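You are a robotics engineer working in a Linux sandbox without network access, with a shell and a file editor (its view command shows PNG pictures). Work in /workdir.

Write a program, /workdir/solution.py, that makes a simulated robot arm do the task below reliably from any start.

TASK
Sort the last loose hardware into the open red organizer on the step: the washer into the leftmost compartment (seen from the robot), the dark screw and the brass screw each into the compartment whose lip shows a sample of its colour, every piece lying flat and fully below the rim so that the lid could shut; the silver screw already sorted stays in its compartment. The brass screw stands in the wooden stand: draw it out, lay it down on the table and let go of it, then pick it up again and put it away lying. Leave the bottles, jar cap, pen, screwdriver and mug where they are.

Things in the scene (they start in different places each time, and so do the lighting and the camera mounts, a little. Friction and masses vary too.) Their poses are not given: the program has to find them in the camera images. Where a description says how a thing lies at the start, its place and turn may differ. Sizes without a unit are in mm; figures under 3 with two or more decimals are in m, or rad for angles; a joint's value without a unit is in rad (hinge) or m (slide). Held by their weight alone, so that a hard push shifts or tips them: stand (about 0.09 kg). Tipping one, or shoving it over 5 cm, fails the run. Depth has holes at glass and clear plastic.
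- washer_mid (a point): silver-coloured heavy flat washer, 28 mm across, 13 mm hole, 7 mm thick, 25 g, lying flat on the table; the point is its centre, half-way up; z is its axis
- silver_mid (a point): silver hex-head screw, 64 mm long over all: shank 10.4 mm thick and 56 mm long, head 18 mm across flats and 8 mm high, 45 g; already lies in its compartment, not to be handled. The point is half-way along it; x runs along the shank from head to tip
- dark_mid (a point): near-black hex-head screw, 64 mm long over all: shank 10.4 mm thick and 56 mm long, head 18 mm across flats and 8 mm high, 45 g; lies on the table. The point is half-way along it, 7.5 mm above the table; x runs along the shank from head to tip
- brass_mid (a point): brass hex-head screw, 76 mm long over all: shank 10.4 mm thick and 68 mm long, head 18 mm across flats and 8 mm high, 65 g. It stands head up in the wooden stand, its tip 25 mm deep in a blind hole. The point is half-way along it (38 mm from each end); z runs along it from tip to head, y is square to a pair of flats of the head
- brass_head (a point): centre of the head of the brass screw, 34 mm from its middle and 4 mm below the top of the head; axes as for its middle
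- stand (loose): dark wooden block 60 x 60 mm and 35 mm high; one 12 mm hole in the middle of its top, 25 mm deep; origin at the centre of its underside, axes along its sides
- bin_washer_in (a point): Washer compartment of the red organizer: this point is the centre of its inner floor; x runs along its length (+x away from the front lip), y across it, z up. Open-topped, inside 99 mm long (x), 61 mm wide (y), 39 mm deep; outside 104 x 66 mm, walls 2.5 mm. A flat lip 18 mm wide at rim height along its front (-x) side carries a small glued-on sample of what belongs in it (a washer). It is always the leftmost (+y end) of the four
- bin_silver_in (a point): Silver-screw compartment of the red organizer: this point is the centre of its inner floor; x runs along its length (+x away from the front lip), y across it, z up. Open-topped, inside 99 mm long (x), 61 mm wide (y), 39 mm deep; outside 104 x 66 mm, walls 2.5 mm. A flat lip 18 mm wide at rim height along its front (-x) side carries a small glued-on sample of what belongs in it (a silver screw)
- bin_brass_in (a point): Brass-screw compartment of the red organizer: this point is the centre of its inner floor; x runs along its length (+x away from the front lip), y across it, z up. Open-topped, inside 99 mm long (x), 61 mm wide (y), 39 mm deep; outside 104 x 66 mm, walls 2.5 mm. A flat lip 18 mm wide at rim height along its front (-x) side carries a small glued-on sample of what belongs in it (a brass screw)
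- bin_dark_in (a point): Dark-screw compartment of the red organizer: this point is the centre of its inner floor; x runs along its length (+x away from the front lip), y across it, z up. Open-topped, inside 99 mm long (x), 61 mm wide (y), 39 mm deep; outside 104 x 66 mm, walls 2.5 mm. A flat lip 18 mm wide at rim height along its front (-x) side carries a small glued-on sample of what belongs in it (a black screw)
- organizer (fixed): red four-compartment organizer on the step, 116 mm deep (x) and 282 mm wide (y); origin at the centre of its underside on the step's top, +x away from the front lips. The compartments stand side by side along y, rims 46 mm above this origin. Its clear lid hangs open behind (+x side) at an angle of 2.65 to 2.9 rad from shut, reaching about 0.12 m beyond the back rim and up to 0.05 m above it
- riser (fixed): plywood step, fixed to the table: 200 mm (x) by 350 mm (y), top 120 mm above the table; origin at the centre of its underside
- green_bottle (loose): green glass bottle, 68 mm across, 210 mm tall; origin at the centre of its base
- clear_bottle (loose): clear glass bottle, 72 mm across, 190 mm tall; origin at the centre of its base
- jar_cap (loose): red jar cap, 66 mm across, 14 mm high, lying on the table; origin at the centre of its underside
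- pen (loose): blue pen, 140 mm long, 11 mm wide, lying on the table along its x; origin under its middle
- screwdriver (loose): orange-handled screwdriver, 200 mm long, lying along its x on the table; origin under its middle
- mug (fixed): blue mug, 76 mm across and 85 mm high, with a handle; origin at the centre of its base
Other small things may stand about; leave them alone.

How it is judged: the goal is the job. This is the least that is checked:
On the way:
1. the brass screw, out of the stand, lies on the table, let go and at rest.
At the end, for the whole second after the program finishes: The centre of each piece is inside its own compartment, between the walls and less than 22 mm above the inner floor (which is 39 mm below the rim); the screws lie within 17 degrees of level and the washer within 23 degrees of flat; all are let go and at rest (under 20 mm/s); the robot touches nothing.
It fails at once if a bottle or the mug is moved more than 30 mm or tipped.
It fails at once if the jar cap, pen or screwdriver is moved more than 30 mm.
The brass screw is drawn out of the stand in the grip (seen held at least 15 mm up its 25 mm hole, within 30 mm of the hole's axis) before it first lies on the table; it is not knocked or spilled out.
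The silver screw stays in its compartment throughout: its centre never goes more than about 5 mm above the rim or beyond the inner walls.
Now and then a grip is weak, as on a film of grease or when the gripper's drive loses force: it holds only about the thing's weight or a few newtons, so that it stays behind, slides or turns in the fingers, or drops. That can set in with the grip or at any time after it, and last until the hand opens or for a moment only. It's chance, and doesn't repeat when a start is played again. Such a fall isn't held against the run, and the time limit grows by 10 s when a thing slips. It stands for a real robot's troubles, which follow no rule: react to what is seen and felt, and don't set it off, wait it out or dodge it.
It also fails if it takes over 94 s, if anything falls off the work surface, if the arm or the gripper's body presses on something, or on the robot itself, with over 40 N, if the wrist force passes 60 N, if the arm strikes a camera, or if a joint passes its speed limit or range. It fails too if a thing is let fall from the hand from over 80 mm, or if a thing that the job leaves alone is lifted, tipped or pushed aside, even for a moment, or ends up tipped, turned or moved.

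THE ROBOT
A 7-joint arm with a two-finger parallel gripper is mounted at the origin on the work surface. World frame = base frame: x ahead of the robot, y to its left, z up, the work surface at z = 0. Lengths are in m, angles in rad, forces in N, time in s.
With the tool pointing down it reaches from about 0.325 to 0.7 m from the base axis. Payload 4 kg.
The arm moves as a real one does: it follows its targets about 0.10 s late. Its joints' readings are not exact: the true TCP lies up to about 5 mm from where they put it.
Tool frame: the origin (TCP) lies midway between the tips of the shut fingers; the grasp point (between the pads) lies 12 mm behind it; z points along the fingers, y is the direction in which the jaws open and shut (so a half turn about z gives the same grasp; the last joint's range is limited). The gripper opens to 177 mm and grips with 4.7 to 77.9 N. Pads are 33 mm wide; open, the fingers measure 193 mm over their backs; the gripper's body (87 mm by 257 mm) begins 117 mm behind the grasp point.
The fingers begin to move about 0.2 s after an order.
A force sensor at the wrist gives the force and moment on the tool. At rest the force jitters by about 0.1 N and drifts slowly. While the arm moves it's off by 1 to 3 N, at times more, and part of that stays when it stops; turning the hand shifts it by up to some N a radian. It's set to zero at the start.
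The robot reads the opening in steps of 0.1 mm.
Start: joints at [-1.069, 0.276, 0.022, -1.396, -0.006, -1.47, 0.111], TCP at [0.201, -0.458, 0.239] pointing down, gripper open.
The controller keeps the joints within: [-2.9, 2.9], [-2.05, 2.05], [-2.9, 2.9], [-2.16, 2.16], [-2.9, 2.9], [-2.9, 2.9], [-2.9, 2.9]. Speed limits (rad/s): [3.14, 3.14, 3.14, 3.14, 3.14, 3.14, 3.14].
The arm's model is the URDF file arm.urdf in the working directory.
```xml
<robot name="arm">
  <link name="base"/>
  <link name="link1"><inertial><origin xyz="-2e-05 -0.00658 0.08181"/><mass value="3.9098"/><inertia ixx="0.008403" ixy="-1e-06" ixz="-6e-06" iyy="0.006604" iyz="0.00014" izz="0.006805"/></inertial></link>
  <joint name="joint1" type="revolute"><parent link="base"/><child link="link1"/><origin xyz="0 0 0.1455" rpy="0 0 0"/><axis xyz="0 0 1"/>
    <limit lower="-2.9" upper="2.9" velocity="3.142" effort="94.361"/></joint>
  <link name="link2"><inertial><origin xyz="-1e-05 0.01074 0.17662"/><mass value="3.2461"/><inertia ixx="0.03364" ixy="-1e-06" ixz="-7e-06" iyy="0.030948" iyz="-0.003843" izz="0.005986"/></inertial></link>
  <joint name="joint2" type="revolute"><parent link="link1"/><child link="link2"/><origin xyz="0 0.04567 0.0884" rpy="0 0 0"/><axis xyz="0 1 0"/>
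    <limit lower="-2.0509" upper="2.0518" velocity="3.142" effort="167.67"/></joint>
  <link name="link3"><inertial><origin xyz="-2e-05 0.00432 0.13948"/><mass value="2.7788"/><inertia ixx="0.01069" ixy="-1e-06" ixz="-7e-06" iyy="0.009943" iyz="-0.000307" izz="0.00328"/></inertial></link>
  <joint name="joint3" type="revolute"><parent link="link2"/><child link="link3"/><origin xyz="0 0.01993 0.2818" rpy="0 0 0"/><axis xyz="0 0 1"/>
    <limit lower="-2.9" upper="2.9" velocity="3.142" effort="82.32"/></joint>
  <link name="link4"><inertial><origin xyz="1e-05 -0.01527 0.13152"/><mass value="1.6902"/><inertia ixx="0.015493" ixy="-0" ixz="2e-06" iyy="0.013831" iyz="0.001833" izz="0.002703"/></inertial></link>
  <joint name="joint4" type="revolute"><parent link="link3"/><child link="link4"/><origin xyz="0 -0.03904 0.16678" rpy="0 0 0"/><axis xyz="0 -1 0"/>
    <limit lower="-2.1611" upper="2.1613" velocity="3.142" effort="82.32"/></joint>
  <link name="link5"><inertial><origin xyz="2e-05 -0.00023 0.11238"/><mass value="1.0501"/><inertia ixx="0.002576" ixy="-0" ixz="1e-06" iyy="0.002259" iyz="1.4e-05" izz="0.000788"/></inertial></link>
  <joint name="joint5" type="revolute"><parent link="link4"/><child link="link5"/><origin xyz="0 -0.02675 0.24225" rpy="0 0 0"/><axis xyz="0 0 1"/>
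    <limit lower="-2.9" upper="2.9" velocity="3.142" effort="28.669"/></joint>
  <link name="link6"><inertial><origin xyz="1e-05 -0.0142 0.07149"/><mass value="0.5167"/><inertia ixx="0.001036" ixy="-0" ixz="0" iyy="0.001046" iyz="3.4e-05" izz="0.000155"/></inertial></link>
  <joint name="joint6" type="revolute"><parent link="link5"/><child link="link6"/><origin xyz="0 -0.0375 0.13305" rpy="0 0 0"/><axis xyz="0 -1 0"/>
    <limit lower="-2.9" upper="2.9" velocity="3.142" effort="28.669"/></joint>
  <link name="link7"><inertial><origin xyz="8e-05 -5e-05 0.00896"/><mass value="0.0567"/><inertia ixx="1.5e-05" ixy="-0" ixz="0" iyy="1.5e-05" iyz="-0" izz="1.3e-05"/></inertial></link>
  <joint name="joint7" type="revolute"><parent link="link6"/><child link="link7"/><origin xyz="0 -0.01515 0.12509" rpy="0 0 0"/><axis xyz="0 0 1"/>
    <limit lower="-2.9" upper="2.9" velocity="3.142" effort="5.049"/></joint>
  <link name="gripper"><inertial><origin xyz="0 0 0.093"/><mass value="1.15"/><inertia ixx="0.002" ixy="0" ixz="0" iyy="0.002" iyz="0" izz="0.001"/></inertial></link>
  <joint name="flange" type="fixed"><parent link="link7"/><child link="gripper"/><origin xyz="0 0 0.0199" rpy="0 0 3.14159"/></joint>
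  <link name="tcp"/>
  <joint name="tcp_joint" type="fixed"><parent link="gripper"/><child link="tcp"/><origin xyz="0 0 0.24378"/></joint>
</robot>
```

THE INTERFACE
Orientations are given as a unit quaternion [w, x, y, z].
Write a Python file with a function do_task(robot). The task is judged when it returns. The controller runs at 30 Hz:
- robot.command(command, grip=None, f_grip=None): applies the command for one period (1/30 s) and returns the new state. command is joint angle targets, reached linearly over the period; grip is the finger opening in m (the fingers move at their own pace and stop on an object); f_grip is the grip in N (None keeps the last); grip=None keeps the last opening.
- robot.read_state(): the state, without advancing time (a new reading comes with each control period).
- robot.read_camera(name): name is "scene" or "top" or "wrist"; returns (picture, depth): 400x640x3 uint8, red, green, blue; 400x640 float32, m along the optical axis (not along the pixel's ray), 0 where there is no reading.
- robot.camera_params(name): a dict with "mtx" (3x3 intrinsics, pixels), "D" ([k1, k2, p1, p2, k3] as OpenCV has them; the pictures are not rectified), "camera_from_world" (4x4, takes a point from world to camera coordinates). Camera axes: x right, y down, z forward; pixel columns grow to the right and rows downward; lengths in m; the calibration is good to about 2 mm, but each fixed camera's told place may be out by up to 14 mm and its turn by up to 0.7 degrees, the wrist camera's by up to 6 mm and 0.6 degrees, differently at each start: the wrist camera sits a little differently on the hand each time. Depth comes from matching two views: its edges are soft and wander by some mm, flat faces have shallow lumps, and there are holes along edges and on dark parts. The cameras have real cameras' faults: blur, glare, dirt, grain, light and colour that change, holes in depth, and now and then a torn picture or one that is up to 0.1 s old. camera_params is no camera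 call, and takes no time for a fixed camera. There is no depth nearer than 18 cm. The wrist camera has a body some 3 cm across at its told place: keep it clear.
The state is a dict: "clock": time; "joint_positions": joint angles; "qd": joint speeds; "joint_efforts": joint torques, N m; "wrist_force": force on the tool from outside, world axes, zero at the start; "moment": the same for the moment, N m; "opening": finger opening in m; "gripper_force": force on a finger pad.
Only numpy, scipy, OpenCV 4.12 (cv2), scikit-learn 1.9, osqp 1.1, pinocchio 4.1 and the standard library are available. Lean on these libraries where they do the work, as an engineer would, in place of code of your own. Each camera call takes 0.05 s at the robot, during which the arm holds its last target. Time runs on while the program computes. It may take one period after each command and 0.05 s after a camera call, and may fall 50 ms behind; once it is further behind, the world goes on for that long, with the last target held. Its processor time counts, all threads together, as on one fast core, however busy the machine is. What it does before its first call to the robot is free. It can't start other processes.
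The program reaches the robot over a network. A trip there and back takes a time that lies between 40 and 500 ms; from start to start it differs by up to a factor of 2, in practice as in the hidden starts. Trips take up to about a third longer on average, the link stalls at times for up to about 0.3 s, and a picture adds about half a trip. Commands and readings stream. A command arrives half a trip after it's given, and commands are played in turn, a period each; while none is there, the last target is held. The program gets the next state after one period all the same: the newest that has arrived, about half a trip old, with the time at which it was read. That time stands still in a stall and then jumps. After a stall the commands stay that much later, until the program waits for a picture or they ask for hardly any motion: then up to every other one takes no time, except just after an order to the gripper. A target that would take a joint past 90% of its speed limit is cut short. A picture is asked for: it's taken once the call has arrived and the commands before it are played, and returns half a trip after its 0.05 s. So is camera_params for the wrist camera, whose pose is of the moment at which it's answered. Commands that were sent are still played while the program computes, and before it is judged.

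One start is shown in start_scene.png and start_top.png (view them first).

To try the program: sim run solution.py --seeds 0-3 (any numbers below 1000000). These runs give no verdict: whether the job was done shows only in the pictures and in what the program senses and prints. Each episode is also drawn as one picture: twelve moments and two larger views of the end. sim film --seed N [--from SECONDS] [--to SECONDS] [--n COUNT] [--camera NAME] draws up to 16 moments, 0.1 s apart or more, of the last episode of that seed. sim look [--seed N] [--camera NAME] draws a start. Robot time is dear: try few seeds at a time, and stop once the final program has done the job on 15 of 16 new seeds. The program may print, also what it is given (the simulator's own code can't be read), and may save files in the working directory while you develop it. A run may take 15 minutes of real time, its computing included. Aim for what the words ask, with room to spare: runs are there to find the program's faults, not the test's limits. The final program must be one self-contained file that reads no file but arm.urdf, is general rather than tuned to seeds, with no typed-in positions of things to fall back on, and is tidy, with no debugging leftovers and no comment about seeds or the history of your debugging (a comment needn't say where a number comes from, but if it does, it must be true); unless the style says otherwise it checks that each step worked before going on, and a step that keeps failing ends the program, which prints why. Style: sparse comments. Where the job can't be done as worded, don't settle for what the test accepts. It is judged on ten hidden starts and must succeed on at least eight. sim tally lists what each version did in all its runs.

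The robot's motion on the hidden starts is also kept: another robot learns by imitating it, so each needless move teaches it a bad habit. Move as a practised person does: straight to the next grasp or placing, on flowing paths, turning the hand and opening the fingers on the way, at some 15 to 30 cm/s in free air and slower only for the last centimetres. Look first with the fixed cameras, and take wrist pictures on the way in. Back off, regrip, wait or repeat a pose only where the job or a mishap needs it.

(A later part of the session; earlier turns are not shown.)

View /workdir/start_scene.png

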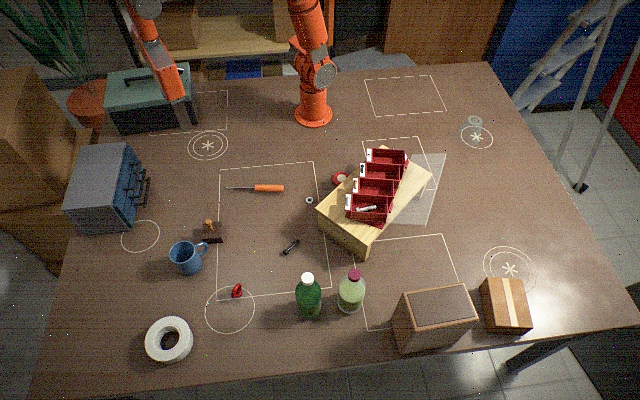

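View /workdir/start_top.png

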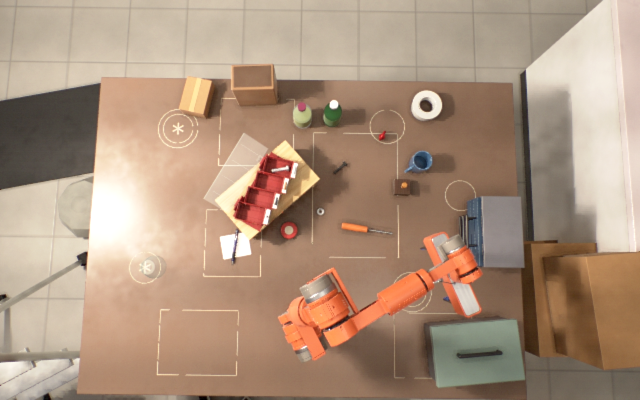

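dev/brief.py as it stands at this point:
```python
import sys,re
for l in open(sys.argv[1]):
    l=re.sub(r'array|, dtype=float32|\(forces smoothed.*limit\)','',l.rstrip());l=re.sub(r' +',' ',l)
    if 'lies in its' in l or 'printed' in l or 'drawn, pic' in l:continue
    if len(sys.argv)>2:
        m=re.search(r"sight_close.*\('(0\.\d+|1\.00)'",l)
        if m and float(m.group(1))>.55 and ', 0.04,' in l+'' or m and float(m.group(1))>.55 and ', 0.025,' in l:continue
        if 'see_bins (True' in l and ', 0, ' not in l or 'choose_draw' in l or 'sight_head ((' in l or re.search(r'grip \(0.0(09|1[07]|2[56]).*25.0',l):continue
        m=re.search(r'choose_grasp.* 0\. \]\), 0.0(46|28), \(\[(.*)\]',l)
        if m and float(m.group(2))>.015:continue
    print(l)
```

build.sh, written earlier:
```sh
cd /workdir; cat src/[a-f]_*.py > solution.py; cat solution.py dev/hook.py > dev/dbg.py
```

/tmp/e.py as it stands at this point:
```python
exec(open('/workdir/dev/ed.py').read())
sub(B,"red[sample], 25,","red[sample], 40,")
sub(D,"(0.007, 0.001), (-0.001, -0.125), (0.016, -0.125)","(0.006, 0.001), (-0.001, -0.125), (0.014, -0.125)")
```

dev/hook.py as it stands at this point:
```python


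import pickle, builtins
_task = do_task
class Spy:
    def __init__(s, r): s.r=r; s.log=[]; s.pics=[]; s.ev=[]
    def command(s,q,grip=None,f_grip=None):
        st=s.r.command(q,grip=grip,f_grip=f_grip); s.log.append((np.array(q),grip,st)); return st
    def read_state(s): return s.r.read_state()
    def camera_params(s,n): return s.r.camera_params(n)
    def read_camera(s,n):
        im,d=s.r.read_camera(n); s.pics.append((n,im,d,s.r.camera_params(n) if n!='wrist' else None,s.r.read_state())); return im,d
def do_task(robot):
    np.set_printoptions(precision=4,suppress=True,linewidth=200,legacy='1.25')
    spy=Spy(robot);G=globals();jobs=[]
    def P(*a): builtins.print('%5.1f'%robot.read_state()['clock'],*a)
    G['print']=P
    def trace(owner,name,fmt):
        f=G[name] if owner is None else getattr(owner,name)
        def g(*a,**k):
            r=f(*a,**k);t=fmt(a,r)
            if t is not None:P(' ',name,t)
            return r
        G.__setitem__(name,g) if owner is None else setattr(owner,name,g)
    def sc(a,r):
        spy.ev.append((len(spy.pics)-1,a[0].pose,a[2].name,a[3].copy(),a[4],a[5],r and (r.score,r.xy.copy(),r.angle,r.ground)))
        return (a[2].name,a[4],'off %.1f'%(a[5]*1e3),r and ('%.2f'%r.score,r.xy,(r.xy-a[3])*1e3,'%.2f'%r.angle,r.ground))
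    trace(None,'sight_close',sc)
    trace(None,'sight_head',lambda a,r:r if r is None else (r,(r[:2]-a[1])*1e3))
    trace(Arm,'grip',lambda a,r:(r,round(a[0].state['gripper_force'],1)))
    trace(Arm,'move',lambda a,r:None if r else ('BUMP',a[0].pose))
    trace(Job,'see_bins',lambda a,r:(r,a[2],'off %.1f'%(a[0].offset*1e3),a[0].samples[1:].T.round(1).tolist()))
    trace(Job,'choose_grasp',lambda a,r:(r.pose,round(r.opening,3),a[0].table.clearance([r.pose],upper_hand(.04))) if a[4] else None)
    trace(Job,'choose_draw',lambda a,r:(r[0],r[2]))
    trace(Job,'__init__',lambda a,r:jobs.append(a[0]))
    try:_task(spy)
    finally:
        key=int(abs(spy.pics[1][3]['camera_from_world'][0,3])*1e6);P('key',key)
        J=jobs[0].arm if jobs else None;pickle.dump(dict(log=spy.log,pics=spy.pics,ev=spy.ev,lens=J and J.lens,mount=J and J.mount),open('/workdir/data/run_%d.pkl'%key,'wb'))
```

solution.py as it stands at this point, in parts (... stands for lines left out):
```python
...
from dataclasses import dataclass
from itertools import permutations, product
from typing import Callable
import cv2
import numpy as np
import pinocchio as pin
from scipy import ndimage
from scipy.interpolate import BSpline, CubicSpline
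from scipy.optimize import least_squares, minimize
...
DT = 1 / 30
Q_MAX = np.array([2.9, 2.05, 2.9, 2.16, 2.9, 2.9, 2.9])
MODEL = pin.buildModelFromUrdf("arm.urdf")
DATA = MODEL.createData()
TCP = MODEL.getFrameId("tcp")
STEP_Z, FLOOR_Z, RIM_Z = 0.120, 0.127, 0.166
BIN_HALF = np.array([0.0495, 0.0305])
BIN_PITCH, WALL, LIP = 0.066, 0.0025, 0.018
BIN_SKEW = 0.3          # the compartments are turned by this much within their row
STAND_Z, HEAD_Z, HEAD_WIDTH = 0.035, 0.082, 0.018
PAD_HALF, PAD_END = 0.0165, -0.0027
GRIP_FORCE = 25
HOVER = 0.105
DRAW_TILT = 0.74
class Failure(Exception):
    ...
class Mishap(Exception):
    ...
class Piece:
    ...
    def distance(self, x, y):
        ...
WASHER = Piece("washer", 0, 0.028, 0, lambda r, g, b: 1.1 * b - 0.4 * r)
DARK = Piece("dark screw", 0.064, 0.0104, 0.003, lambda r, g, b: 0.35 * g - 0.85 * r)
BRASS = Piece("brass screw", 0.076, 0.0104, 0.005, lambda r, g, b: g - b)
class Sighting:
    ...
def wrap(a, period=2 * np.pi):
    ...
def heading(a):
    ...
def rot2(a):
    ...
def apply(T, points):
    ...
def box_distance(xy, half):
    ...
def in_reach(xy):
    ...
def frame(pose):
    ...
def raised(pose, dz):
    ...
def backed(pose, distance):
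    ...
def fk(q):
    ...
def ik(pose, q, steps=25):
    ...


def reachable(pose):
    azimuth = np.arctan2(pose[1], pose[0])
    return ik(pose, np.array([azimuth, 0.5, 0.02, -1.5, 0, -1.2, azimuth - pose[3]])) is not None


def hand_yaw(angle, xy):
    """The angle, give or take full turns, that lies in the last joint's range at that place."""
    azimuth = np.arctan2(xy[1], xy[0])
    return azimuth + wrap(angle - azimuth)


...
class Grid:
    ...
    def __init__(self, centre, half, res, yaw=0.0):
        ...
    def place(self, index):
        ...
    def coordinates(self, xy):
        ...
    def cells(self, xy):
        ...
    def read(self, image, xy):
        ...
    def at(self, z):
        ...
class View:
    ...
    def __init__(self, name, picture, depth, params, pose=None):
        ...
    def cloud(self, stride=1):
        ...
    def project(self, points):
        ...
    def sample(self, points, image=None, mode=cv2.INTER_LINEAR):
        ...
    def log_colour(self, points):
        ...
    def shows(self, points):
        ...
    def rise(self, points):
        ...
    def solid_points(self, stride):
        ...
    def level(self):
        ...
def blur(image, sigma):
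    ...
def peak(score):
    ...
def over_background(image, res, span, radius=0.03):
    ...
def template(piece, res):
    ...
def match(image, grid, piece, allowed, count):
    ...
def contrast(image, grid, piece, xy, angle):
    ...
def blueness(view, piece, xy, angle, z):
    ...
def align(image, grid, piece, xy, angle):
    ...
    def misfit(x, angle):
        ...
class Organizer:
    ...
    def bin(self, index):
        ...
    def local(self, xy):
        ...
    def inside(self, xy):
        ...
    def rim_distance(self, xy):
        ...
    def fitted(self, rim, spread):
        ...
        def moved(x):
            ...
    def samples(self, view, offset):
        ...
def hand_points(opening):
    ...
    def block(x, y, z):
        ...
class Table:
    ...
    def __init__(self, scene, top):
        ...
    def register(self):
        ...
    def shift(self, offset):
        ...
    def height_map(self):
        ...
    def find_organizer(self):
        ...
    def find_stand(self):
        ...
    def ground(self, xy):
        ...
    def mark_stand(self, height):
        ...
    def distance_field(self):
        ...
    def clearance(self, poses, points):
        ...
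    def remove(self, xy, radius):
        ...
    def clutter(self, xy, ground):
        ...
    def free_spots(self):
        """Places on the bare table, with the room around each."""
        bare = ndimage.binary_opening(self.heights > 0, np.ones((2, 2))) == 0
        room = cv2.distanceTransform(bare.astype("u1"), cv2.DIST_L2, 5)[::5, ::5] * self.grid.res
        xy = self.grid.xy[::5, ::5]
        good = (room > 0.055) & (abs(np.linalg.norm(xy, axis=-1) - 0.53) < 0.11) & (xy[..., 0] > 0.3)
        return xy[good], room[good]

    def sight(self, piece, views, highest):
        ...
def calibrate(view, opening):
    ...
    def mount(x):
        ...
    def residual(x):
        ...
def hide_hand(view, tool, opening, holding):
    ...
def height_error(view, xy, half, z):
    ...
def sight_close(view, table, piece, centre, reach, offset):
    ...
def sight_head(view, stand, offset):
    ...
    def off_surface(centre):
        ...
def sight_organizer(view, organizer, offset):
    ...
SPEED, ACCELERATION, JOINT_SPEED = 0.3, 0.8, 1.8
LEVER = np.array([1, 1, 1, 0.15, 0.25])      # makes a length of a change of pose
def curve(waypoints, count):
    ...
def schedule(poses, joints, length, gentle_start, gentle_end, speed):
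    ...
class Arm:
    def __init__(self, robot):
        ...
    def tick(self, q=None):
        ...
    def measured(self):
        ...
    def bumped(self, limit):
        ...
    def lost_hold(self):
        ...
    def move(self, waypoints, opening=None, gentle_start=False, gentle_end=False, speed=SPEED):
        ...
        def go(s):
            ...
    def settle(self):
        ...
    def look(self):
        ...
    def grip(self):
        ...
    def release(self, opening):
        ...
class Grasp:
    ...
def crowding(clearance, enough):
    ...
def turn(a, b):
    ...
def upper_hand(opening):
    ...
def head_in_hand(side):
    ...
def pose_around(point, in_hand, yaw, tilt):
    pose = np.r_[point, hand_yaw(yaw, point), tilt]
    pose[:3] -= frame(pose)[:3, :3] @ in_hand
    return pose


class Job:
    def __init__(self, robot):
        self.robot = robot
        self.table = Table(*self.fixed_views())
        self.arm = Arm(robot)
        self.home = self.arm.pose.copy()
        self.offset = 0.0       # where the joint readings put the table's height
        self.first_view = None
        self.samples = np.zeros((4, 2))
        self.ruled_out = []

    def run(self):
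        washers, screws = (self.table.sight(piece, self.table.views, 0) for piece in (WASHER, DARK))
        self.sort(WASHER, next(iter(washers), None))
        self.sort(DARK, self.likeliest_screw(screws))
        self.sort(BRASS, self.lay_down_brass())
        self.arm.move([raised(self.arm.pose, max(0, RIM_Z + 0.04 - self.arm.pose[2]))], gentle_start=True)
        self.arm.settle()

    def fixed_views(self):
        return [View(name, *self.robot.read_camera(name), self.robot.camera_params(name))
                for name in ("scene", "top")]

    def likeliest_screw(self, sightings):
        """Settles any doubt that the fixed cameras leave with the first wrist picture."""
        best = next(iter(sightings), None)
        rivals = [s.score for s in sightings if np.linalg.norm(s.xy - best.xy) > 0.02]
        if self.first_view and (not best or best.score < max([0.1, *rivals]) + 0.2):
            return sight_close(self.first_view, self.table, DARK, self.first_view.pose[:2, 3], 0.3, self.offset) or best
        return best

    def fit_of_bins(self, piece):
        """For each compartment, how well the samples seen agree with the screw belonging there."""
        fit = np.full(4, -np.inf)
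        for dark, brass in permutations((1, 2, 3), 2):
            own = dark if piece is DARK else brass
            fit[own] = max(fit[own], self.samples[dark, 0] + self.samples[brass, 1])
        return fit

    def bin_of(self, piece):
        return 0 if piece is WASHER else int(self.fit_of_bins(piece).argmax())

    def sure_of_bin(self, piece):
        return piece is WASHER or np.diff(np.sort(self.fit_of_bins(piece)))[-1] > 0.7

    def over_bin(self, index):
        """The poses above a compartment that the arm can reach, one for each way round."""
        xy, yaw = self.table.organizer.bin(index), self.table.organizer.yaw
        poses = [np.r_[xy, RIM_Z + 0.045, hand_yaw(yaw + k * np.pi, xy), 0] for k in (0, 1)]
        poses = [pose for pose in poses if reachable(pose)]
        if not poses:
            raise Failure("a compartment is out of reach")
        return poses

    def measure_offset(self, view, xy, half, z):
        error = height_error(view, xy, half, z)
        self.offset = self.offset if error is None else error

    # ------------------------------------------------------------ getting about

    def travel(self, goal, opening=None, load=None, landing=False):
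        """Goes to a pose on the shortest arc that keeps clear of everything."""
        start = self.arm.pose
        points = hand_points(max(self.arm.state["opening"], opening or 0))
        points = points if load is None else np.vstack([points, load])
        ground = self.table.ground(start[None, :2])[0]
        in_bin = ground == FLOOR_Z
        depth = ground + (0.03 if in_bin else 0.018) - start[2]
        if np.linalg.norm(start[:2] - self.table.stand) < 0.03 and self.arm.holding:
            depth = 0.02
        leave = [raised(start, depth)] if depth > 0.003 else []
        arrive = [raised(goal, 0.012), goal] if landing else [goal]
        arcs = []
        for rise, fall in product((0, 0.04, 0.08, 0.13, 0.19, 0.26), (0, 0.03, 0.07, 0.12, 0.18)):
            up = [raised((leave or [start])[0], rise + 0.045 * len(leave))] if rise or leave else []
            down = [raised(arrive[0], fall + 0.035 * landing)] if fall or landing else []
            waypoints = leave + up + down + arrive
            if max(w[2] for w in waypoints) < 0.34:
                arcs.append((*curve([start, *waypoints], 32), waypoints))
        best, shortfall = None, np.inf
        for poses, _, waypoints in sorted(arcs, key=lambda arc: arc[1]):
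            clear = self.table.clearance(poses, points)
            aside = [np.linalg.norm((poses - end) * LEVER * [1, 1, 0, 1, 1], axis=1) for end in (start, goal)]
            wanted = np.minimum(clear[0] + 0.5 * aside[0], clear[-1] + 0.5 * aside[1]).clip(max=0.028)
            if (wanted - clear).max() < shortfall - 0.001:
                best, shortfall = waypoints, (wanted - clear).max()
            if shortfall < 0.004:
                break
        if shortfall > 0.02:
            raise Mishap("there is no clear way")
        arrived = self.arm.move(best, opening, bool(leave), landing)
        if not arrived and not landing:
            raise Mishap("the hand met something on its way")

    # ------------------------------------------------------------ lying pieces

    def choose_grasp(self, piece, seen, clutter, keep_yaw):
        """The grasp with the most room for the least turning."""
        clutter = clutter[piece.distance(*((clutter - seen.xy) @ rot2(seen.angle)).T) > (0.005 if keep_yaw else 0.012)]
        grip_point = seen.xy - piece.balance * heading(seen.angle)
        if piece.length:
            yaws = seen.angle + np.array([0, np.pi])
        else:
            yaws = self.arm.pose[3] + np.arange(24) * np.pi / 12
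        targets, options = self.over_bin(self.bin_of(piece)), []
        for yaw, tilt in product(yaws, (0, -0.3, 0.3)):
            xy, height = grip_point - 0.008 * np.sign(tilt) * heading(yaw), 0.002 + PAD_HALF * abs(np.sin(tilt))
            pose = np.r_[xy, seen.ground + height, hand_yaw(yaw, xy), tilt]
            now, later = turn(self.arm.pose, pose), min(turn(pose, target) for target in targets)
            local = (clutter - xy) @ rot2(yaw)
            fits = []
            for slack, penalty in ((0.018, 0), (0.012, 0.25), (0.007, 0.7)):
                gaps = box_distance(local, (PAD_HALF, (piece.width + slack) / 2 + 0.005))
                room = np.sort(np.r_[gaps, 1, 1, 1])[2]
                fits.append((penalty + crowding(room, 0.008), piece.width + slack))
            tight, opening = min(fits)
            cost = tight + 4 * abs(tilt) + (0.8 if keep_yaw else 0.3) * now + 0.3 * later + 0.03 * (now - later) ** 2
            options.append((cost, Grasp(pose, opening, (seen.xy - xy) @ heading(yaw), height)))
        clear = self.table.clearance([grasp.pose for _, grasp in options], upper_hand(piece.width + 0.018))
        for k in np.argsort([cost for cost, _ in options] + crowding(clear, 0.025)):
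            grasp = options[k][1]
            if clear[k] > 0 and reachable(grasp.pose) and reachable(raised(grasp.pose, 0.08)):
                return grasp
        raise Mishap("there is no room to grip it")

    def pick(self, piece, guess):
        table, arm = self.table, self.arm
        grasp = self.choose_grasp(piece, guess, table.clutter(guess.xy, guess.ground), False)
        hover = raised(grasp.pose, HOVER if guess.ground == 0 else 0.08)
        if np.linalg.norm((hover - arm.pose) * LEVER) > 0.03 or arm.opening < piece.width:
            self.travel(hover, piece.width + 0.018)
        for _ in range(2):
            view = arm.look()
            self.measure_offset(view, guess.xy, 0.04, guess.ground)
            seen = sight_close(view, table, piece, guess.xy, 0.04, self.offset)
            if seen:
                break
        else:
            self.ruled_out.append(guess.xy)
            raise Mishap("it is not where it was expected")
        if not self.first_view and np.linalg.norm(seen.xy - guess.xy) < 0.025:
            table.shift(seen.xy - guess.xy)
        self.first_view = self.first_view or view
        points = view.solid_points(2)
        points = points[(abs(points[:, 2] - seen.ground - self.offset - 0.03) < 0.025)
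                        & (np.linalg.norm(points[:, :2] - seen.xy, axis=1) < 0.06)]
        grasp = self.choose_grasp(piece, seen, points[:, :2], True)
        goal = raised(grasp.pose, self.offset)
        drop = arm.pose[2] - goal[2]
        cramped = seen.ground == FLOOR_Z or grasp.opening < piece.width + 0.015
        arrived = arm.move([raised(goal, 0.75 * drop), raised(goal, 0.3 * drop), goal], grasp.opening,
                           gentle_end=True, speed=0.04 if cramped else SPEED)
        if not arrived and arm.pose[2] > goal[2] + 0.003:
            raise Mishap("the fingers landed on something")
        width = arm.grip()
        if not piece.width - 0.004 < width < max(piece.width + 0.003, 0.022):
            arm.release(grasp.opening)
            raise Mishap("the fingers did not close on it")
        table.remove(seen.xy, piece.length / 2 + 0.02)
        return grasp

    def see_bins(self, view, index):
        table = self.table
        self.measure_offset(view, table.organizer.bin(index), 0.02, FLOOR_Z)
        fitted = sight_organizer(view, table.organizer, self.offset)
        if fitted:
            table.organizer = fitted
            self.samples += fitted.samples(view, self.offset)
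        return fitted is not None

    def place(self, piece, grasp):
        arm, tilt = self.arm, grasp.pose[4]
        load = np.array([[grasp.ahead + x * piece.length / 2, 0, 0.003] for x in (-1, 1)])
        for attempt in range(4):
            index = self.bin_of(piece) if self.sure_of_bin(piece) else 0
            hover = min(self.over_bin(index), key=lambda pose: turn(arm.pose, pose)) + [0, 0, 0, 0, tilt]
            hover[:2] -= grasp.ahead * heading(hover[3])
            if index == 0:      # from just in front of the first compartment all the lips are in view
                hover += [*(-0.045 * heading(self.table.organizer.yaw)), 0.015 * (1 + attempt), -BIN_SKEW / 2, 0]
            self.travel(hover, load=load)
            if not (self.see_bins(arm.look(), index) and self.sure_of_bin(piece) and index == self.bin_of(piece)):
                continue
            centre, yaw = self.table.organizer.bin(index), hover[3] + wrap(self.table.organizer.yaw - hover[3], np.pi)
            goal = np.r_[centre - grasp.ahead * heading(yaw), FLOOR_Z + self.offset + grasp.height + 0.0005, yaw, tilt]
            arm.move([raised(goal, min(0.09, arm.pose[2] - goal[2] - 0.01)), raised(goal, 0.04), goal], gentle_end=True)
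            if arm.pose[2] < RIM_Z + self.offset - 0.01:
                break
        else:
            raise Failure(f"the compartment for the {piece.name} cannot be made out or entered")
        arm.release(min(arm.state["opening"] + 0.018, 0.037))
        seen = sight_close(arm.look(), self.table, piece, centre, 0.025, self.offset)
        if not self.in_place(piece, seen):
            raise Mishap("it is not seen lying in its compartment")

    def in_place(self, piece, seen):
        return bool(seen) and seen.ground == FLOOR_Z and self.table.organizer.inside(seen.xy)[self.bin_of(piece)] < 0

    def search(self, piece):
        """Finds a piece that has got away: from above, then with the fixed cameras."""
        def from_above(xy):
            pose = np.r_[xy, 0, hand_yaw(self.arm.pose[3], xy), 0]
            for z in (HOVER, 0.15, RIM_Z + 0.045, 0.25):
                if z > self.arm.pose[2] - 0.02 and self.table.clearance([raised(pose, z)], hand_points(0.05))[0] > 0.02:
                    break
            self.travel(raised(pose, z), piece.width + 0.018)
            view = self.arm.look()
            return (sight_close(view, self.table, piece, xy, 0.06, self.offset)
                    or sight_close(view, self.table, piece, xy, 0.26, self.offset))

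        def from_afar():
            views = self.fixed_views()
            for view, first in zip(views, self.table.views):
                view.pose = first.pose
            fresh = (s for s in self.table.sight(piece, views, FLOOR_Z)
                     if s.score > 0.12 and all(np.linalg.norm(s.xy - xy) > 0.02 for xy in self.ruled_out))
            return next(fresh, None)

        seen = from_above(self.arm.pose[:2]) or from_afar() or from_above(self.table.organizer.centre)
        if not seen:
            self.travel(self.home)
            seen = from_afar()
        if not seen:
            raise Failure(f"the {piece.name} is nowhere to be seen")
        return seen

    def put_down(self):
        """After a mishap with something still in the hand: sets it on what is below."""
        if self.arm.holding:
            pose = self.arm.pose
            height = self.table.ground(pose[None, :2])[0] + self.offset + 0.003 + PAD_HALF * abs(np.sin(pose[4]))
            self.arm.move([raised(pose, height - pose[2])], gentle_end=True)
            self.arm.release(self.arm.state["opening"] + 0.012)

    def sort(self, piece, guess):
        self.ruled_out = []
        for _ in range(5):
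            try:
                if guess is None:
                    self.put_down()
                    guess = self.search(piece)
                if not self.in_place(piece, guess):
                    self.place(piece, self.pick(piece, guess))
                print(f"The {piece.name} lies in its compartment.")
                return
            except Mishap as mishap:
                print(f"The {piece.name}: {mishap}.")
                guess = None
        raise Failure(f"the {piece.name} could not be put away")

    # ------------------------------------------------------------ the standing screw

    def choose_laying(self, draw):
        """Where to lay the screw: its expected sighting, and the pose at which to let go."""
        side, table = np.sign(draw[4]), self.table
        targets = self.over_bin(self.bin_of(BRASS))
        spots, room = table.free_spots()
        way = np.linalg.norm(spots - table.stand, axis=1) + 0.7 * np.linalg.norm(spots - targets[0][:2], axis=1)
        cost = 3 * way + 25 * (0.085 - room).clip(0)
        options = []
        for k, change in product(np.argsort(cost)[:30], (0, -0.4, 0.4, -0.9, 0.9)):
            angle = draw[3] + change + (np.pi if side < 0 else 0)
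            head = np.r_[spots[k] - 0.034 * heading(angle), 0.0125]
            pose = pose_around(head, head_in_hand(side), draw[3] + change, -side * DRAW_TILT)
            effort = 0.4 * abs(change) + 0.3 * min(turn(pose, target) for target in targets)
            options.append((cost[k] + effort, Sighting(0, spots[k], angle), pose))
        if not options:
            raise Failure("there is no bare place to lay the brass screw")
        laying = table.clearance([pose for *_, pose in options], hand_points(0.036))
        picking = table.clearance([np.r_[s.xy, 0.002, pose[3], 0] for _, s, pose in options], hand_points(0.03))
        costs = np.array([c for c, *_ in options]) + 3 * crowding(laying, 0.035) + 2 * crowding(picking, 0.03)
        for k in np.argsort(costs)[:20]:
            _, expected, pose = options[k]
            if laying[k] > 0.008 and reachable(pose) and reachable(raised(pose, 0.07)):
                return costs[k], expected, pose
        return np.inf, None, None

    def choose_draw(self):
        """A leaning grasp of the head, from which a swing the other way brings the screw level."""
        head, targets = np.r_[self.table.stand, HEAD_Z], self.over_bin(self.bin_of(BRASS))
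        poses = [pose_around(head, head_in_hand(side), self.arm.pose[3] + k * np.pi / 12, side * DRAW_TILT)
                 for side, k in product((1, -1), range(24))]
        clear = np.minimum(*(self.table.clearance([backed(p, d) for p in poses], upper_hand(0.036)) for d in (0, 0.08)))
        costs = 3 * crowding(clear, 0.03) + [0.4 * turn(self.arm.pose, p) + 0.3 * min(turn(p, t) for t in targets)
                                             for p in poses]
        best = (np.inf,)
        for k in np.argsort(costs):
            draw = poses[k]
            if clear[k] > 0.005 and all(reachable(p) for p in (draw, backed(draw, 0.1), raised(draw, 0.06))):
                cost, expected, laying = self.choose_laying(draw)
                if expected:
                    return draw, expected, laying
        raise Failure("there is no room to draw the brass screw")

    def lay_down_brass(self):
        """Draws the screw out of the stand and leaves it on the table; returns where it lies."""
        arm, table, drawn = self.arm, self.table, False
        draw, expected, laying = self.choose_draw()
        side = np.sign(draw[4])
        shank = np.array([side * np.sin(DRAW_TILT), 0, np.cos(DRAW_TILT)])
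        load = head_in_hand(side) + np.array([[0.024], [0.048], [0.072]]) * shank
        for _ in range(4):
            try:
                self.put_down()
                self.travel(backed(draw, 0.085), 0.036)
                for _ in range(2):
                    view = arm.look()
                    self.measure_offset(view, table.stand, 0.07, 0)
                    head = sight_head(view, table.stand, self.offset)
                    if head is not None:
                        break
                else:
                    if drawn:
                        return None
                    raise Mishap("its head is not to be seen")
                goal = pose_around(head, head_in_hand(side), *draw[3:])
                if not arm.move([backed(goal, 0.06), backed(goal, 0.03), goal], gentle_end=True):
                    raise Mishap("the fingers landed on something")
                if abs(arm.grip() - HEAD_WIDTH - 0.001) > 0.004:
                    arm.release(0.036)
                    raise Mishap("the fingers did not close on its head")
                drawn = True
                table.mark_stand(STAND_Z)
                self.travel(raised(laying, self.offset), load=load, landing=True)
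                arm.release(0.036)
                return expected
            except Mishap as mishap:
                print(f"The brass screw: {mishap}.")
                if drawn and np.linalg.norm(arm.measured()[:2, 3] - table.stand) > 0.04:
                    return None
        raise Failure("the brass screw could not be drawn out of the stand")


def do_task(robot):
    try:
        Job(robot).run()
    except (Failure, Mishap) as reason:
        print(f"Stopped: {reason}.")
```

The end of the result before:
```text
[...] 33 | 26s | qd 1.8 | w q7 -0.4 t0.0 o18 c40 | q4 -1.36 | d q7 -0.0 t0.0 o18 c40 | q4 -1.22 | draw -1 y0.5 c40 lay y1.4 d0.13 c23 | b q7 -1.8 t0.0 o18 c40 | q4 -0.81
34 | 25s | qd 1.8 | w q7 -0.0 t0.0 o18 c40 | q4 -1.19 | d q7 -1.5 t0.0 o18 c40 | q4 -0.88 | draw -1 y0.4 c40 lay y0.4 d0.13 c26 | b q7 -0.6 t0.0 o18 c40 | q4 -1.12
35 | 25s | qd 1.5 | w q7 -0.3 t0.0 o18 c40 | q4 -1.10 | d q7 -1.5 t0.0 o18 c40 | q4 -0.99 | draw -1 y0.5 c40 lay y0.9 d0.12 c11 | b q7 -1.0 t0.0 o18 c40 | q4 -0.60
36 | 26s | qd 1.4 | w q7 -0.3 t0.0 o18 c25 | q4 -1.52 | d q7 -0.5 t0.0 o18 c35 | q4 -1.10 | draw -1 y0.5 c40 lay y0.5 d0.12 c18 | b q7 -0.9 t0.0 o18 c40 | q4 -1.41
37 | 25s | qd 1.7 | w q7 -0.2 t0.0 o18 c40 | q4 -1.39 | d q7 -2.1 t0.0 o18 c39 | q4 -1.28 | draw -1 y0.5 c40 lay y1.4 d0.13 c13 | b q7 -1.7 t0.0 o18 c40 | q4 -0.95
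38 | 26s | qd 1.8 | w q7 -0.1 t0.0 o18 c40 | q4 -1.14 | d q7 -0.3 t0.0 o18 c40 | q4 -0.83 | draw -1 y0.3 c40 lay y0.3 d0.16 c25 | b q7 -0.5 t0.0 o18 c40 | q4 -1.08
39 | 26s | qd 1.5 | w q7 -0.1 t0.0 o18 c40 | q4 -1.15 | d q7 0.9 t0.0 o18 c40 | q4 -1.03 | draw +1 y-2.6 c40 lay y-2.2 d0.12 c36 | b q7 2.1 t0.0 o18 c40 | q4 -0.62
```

```bash
cd /workdir; cat > /tmp/e.py <<'E'
exec(open('/workdir/dev/ed.py').read())
sub(C,"cv2.DIST_L2, 5)[::5, ::5]","cv2.DIST_L2, 5)[::6, ::6]")
sub(C,"self.grid.xy[::5, ::5]","self.grid.xy[::6, ::6]")
sub(A,"def hand_yaw(",'''def stretch(poses):
    """How far the wrist is from the shoulder in each pose."""
    return np.linalg.norm([backed(pose, 0.389)[:3] - [0, 0, 0.234] for pose in poses], axis=1)


def hand_yaw(''')
sub(F,'''        for poses, _, waypoints in sorted(arcs, key=lambda arc: arc[1]):
''','''        for poses, _, waypoints in sorted(arcs, key=lambda arc: arc[1]):
            if np.any(abs(stretch(poses[1:-1]) - 0.612) > 0.208):
                continue
''')
between(F,"    def put_down","    # ------------------------------------------------------------ the standing",'''    def sort(self, piece, guess):
        self.ruled_out = []
        for _ in range(5):
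            try:
                if not self.arm.holding:
                    guess = guess or self.search(piece)
                    if self.in_place(piece, guess):
                        return
                    grasp = self.pick(piece, guess)
                return self.place(piece, grasp)
            except Mishap as mishap:
                print(f"The {piece.name}: {mishap}.")
                guess = None
        raise Failure(f"the {piece.name} could not be put away")

''')
between(F,"    def choose_laying","def do_task",'''    def choose_laying(self, draw):
        """Where to lay the screw: the cost, how it will lie, and the pose at which to let go."""
        side, table = np.sign(draw[4]), self.table
        targets = self.over_bin(self.bin_of(BRASS))
        spots, room = table.free_spots()
        way = np.linalg.norm(spots - table.stand, axis=1) + 0.6 * np.linalg.norm(spots - targets[0][:2], axis=1)
        cost = 3 * way + 25 * (0.085 - room).clip(0)
        options = []
        for k, change in product(np.argsort(cost)[:45], (0, -0.4, 0.4, -0.9, 0.9)):
            angle = draw[3] + change + (np.pi if side < 0 else 0)
            head = np.r_[spots[k] - 0.034 * heading(angle), 0.0125]
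            pose = pose_around(head, head_in_hand(side), draw[3] + change, -side * DRAW_TILT)
            effort = 0.4 * abs(change) + 0.3 * min(turn(pose, target) for target in targets)
            options.append((cost[k] + effort, Sighting(0, spots[k], angle), pose))
        if not options:
            raise Failure("there is no bare place to lay the brass screw")
        laying = table.clearance([pose for *_, pose in options], hand_points(0.036))
        picking = table.clearance([np.r_[s.xy, 0.002, pose[3], 0] for _, s, pose in options], hand_points(0.03))
        costs = np.array([c for c, *_ in options]) + 100 * (0.035 - laying).clip(0) + 40 * (0.03 - picking).clip(0)
        for k in np.argsort(costs)[:30]:
            _, expected, pose = options[k]
            if laying[k] > 0.015 and reachable(pose) and reachable(raised(pose, 0.07)):
                return costs[k], expected, pose
        return np.inf, None, None

    def choose_draw(self):
        """A leaning grasp of the head, from which a swing the other way brings the screw level."""
        head, targets = np.r_[self.table.stand, HEAD_Z], self.over_bin(self.bin_of(BRASS))
        poses = [pose_around(head, head_in_hand(side), self.arm.pose[3] + k * np.pi / 12, side * DRAW_TILT)
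                 for side, k in product((1, -1), range(24))]
        clear = np.minimum(*(self.table.clearance([backed(p, d) for p in poses], upper_hand(0.036)) for d in (0, 0.08)))
        costs = 100 * (0.03 - clear).clip(0)
        costs += [0.4 * turn(self.arm.pose, p) + 0.3 * min(turn(p, t) for t in targets) for p in poses]
        plans = []
        for k in np.argsort(costs):
            draw = poses[k]
            if any(np.isfinite(cost) and other[4] == draw[4] for cost, other, *_ in plans):
                continue
            if clear[k] > 0.01 and all(reachable(p) for p in (draw, backed(draw, 0.1), raised(draw, 0.07))):
                cost, expected, laying = self.choose_laying(draw)
                plans.append((costs[k] + cost, draw, expected, laying))
        if not any(np.isfinite(cost) for cost, *_ in plans):
            raise Failure("there is no room to draw the brass screw and lay it down")
        return min(plans, key=lambda plan: plan[0])[1:]

    def grip_head(self, draw):
        """Takes the screw in the stand by its head. Returns False if it is not there."""
        arm, table = self.arm, self.table
        self.travel(backed(draw, 0.085), 0.036)
        for _ in range(2):
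            view = arm.look()
            self.measure_offset(view, table.stand, 0.07, 0)
            head = sight_head(view, table.stand, self.offset)
            if head is not None:
                break
        else:
            return False
        goal = pose_around(head, head_in_hand(np.sign(draw[4])), *draw[3:])
        if not arm.move([backed(goal, 0.06), backed(goal, 0.03), goal], gentle_end=True):
            raise Mishap("the fingers landed on something")
        if not HEAD_WIDTH - 0.003 < arm.grip() < HEAD_WIDTH + 0.005:
            arm.release(0.036)
            raise Mishap("the fingers did not close on its head")
        return True

    def lay(self, laying, expected):
        arm, side = self.arm, -np.sign(laying[4])
        shank = np.array([side * np.sin(DRAW_TILT), 0, np.cos(DRAW_TILT)])
        goal = raised(laying, self.offset)
        self.travel(goal, load=head_in_hand(side) + np.outer([0.024, 0.048, 0.072], shank), landing=True)
        if 0.006 < arm.pose[2] - goal[2] < 0.075:       # it hangs in the fingers: pull it over its tip
            goal[:2] -= 0.5 * (arm.pose[2] - goal[2]) * heading(expected.angle)
            arm.move([raised(goal, 0.8 * (arm.pose[2] - goal[2])), goal], gentle_end=True, speed=0.06)
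        if arm.pose[2] - goal[2] > 0.07:
            raise Mishap("the hand met something on its way")
        arm.release(0.036)

    def lay_down_brass(self):
        """Draws the screw out of the stand and leaves it on the table. Returns where, if known."""
        arm, table, gripped = self.arm, self.table, False
        draw, expected, laying = self.choose_draw()
        for _ in range(5):
            try:
                if not arm.holding:
                    if not self.grip_head(draw):
                        if gripped:
                            break
                        raise Mishap("its head is not to be seen")
                    gripped = True
                    table.mark_stand(STAND_Z)
                self.lay(laying, expected)
                return expected
            except Mishap as mishap:
                print(f"The brass screw: {mishap}.")
                if gripped and not arm.holding:
                    if np.linalg.norm(arm.measured()[:2, 3] - table.stand) > 0.06:
                        break
                    table.mark_stand(HEAD_Z + 0.006)
        else:
            raise Failure("the brass screw could not be drawn out of the stand and laid down")
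        table.mark_stand(STAND_Z)
        return None


''')
sub(F,"        Job(robot).run()\n","        Job(robot).run()\n        print(\"Each piece was seen lying in its compartment.\")\n")
sub(F,"[-1] > 0.7","[-1] > 0.5")
sub('/workdir/dev/hook.py',"        st=s.r.command(","""        if grip==0 and s.last!=0: s.n+=1;s.t=0
        s.last=grip;s.t+=1
        for n,t,kind in INJECT:
            if n==s.n and grip==0 and t*30<=s.t<t*30+(7 if kind=='drop' else 50):
                if s.t<t*30+1: s.w=s.log[-1][2]['opening'];builtins.print('   INJECT',kind,fk(q)[:3,3])
                if kind=='drop':grip=s.w+.005
                else:f_grip=4.7;grip=s.w+kind
        st=s.r.command(""")
sub('/workdir/dev/hook.py',"s.ev=[]","s.ev=[];s.n=0;s.t=0;s.last=None")
sub('/workdir/dev/hook.py',"_task = do_task","_task = do_task\nINJECT=[]")
E
python /tmp/e.py; sh dev/build.sh; export OMP_NUM_THREADS=1; python dev/dry.py 0 40 | grep -oE "^[0-9]+|draw[^|]*|FAIL.*" | paste - - | column -c 200
inj(){ sed "s/^INJECT=\[\]/INJECT=$2/" dev/dbg.py > dev/inj$1.py; sim run dev/inj$1.py --seeds $1 > /tmp/i$1.txt; }
inj 30 "[(1,1.5,'drop'),(3,2.55,'drop')]"; inj 31 "[(2,3.0,'drop'),(4,2.4,'drop')]"; python dev/brief.py /tmp/i30.txt;python dev/brief.py /tmp/i31.txt
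```

```text
seed 30: ran (44.33 s, 1.24 s of it while the program computed)
 peaks : {'wrist_N': 5.98, 'joint_speed': 0.49}
 4.0 sight_close ('washer', 0.04, 'off -2.9', ('0.99', ([ 0.4362, -0.033 ]), ([-1.0245, -6.4972]), '0.00', 0.0))
 4.0 choose_grasp (([ 0.4362, -0.033 , 0.002 , 0.1554, 0. ]), 0.046, ([0.04]))
 5.6 grip (0.026085, 25.0)
 INJECT drop [0.4505 0.0455 0.114 ]
 7.5 The washer: it slipped out of the fingers.
 8.2 sight_close ('washer', 0.06, 'off -2.9', None)
 8.3 sight_close ('washer', 0.26, 'off -2.9', None)
 10.4 sight_close ('washer', 0.04, 'off -3.3', ('1.00', ([0.459, 0.093]), ([-4., 1.]), '0.00', 0.0))
 10.4 choose_grasp (([0.459 , 0.093 , 0.002 , 0.6771, 0. ]), 0.046, ([0.0219]))
 12.1 grip (0.026862, 25.0)
 14.1 see_bins (True, 0, 'off -4.2', [[0.9, -0.7, -0.8], [-1.0, 0.8, -0.5]])
 15.9 sight_close ('washer', 0.025, 'off -4.2', ('0.97', ([0.4994, 0.2946]), ([-0.0021, -0.4957]), '0.00', 0.127))
 19.3 sight_close ('dark screw', 0.04, 'off -4.0', ('0.50', ([ 0.5666, -0.166 ]), ([-1.0581, -4.2469]), '1.16', 0.0))
 19.3 choose_grasp (([ 0.5654, -0.1688, 0.002 , 1.1647, 0. ]), 0.028, ([0.04]))
 21.0 grip (0.009879, 25.0)
 INJECT drop [0.5502 0.2066 0.2377]
 24.1 see_bins (True, 1, 'off -4.4', [[0.9, -0.7, -0.8], [-1.0, 0.8, -0.5]])
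 24.3 The dark screw: it slipped out of the fingers.
 25.0 sight_close ('dark screw', 0.06, 'off -4.4', ('0.50', ([0.5538, 0.2633]), ([ 5.1257, 14.3165]), '1.18', 0.127))
 25.0 choose_draw (([ 0.6175, -0.3121, 0.0704, 0.3968, -0.74 ]), ([ 0.495 , -0.255 , 0.013 , 1.2968, 0.74 ]))
 28.0 sight_head (([ 0.6129, -0.3114, 0.0778]), ([-6.0843, 0.0902]))
 29.6 grip (0.017649, 25.0)
 35.1 sight_close ('brass screw', 0.04, 'off -3.8', ('0.85', ([ 0.4851, -0.2735]), ([-3.9198, 2.9998]), '4.48', 0.0))
 35.2 choose_grasp (([ 0.4862, -0.2686, 0.002 , 1.34 , 0. ]), 0.028, ([0.04]))
 36.9 grip (0.009879, 25.0)
 40.1 see_bins (True, 2, 'off -4.5', [[1.9, -0.7, -0.8], [-1.9, 0.8, -0.5]])
 41.8 sight_close ('brass screw', 0.025, 'off -4.5', ('0.58', ([0.6007, 0.2063]), ([-0.3064, -2.4327]), '4.31', 0.127))
 43.0 Each piece was seen lying in its compartment.
 43.0 key 45862
1 run
seed 31: ran (25.87 s, 0.93 s of it while the program computed)
 peaks : {'wrist_N': 5.63, 'joint_speed': 0.35}
 4.1 sight_close ('washer', 0.04, 'off -4.5', ('0.99', ([ 0.634 , -0.1785]), ([-4.9978, 2.5176]), '0.00', 0.0))
 4.1 choose_grasp (([ 0.634 , -0.1785, 0.002 , 0.1554, 0. ]), 0.046, ([0.04]))
 5.7 grip (0.026418, 25.0)
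 8.8 see_bins (True, 0, 'off -4.8', [[-1.0, 1.0, -0.7], [-1.0, -0.8, 1.0]])
 11.0 sight_close ('washer', 0.025, 'off -4.8', ('0.71', ([0.5233, 0.3186]), ([0., 1.]), '0.00', 0.127))
 14.1 sight_close ('dark screw', 0.04, 'off -3.4', ('0.89', ([ 0.4585, -0.0633]), ([-1.2884, 4.8005]), '4.90', 0.0))
 14.1 choose_grasp (([ 0.4579, -0.0603, 0.002 , 1.7585, 0. ]), 0.028, ([0.04]))
 15.8 grip (0.009879, 25.0)
 INJECT drop [0.6227 0.2322 0.211 ]
 18.5 see_bins (True, 2, 'off -4.8', [[-1.8, 1.0, -0.7], [-2.0, -0.8, 1.0]])
 19.2 The dark screw: it slipped out of the fingers.
 20.5 sight_close ('dark screw', 0.06, 'off -4.8', ('0.90', ([0.6109, 0.2298]), ([-12.7568, -1.2247]), '4.38', 0.127))
 20.5 choose_draw (([ 0.556 , -0.2363, 0.0704, 0.8839, 0.74 ]), ([ 0.5253, -0.1279, 0.013 , 0.4839, -0.74 ]))
 22.9 sight_head (([ 0.5581, -0.2376, 0.0796]), ([ 3.1371, -0.0832]))
 24.4 grip (0.018981, 25.0)
 24.5 The brass screw: there is no clear way.
 24.5 The brass screw: there is no clear way.
 24.5 The brass screw: there is no clear way.
 24.5 The brass screw: there is no clear way.
 24.5 The brass screw: there is no clear way.
 24.6 Stopped: the brass screw could not be drawn out of the stand and laid down.
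 24.6 key 69693
1 run
bash: column: command not found
```

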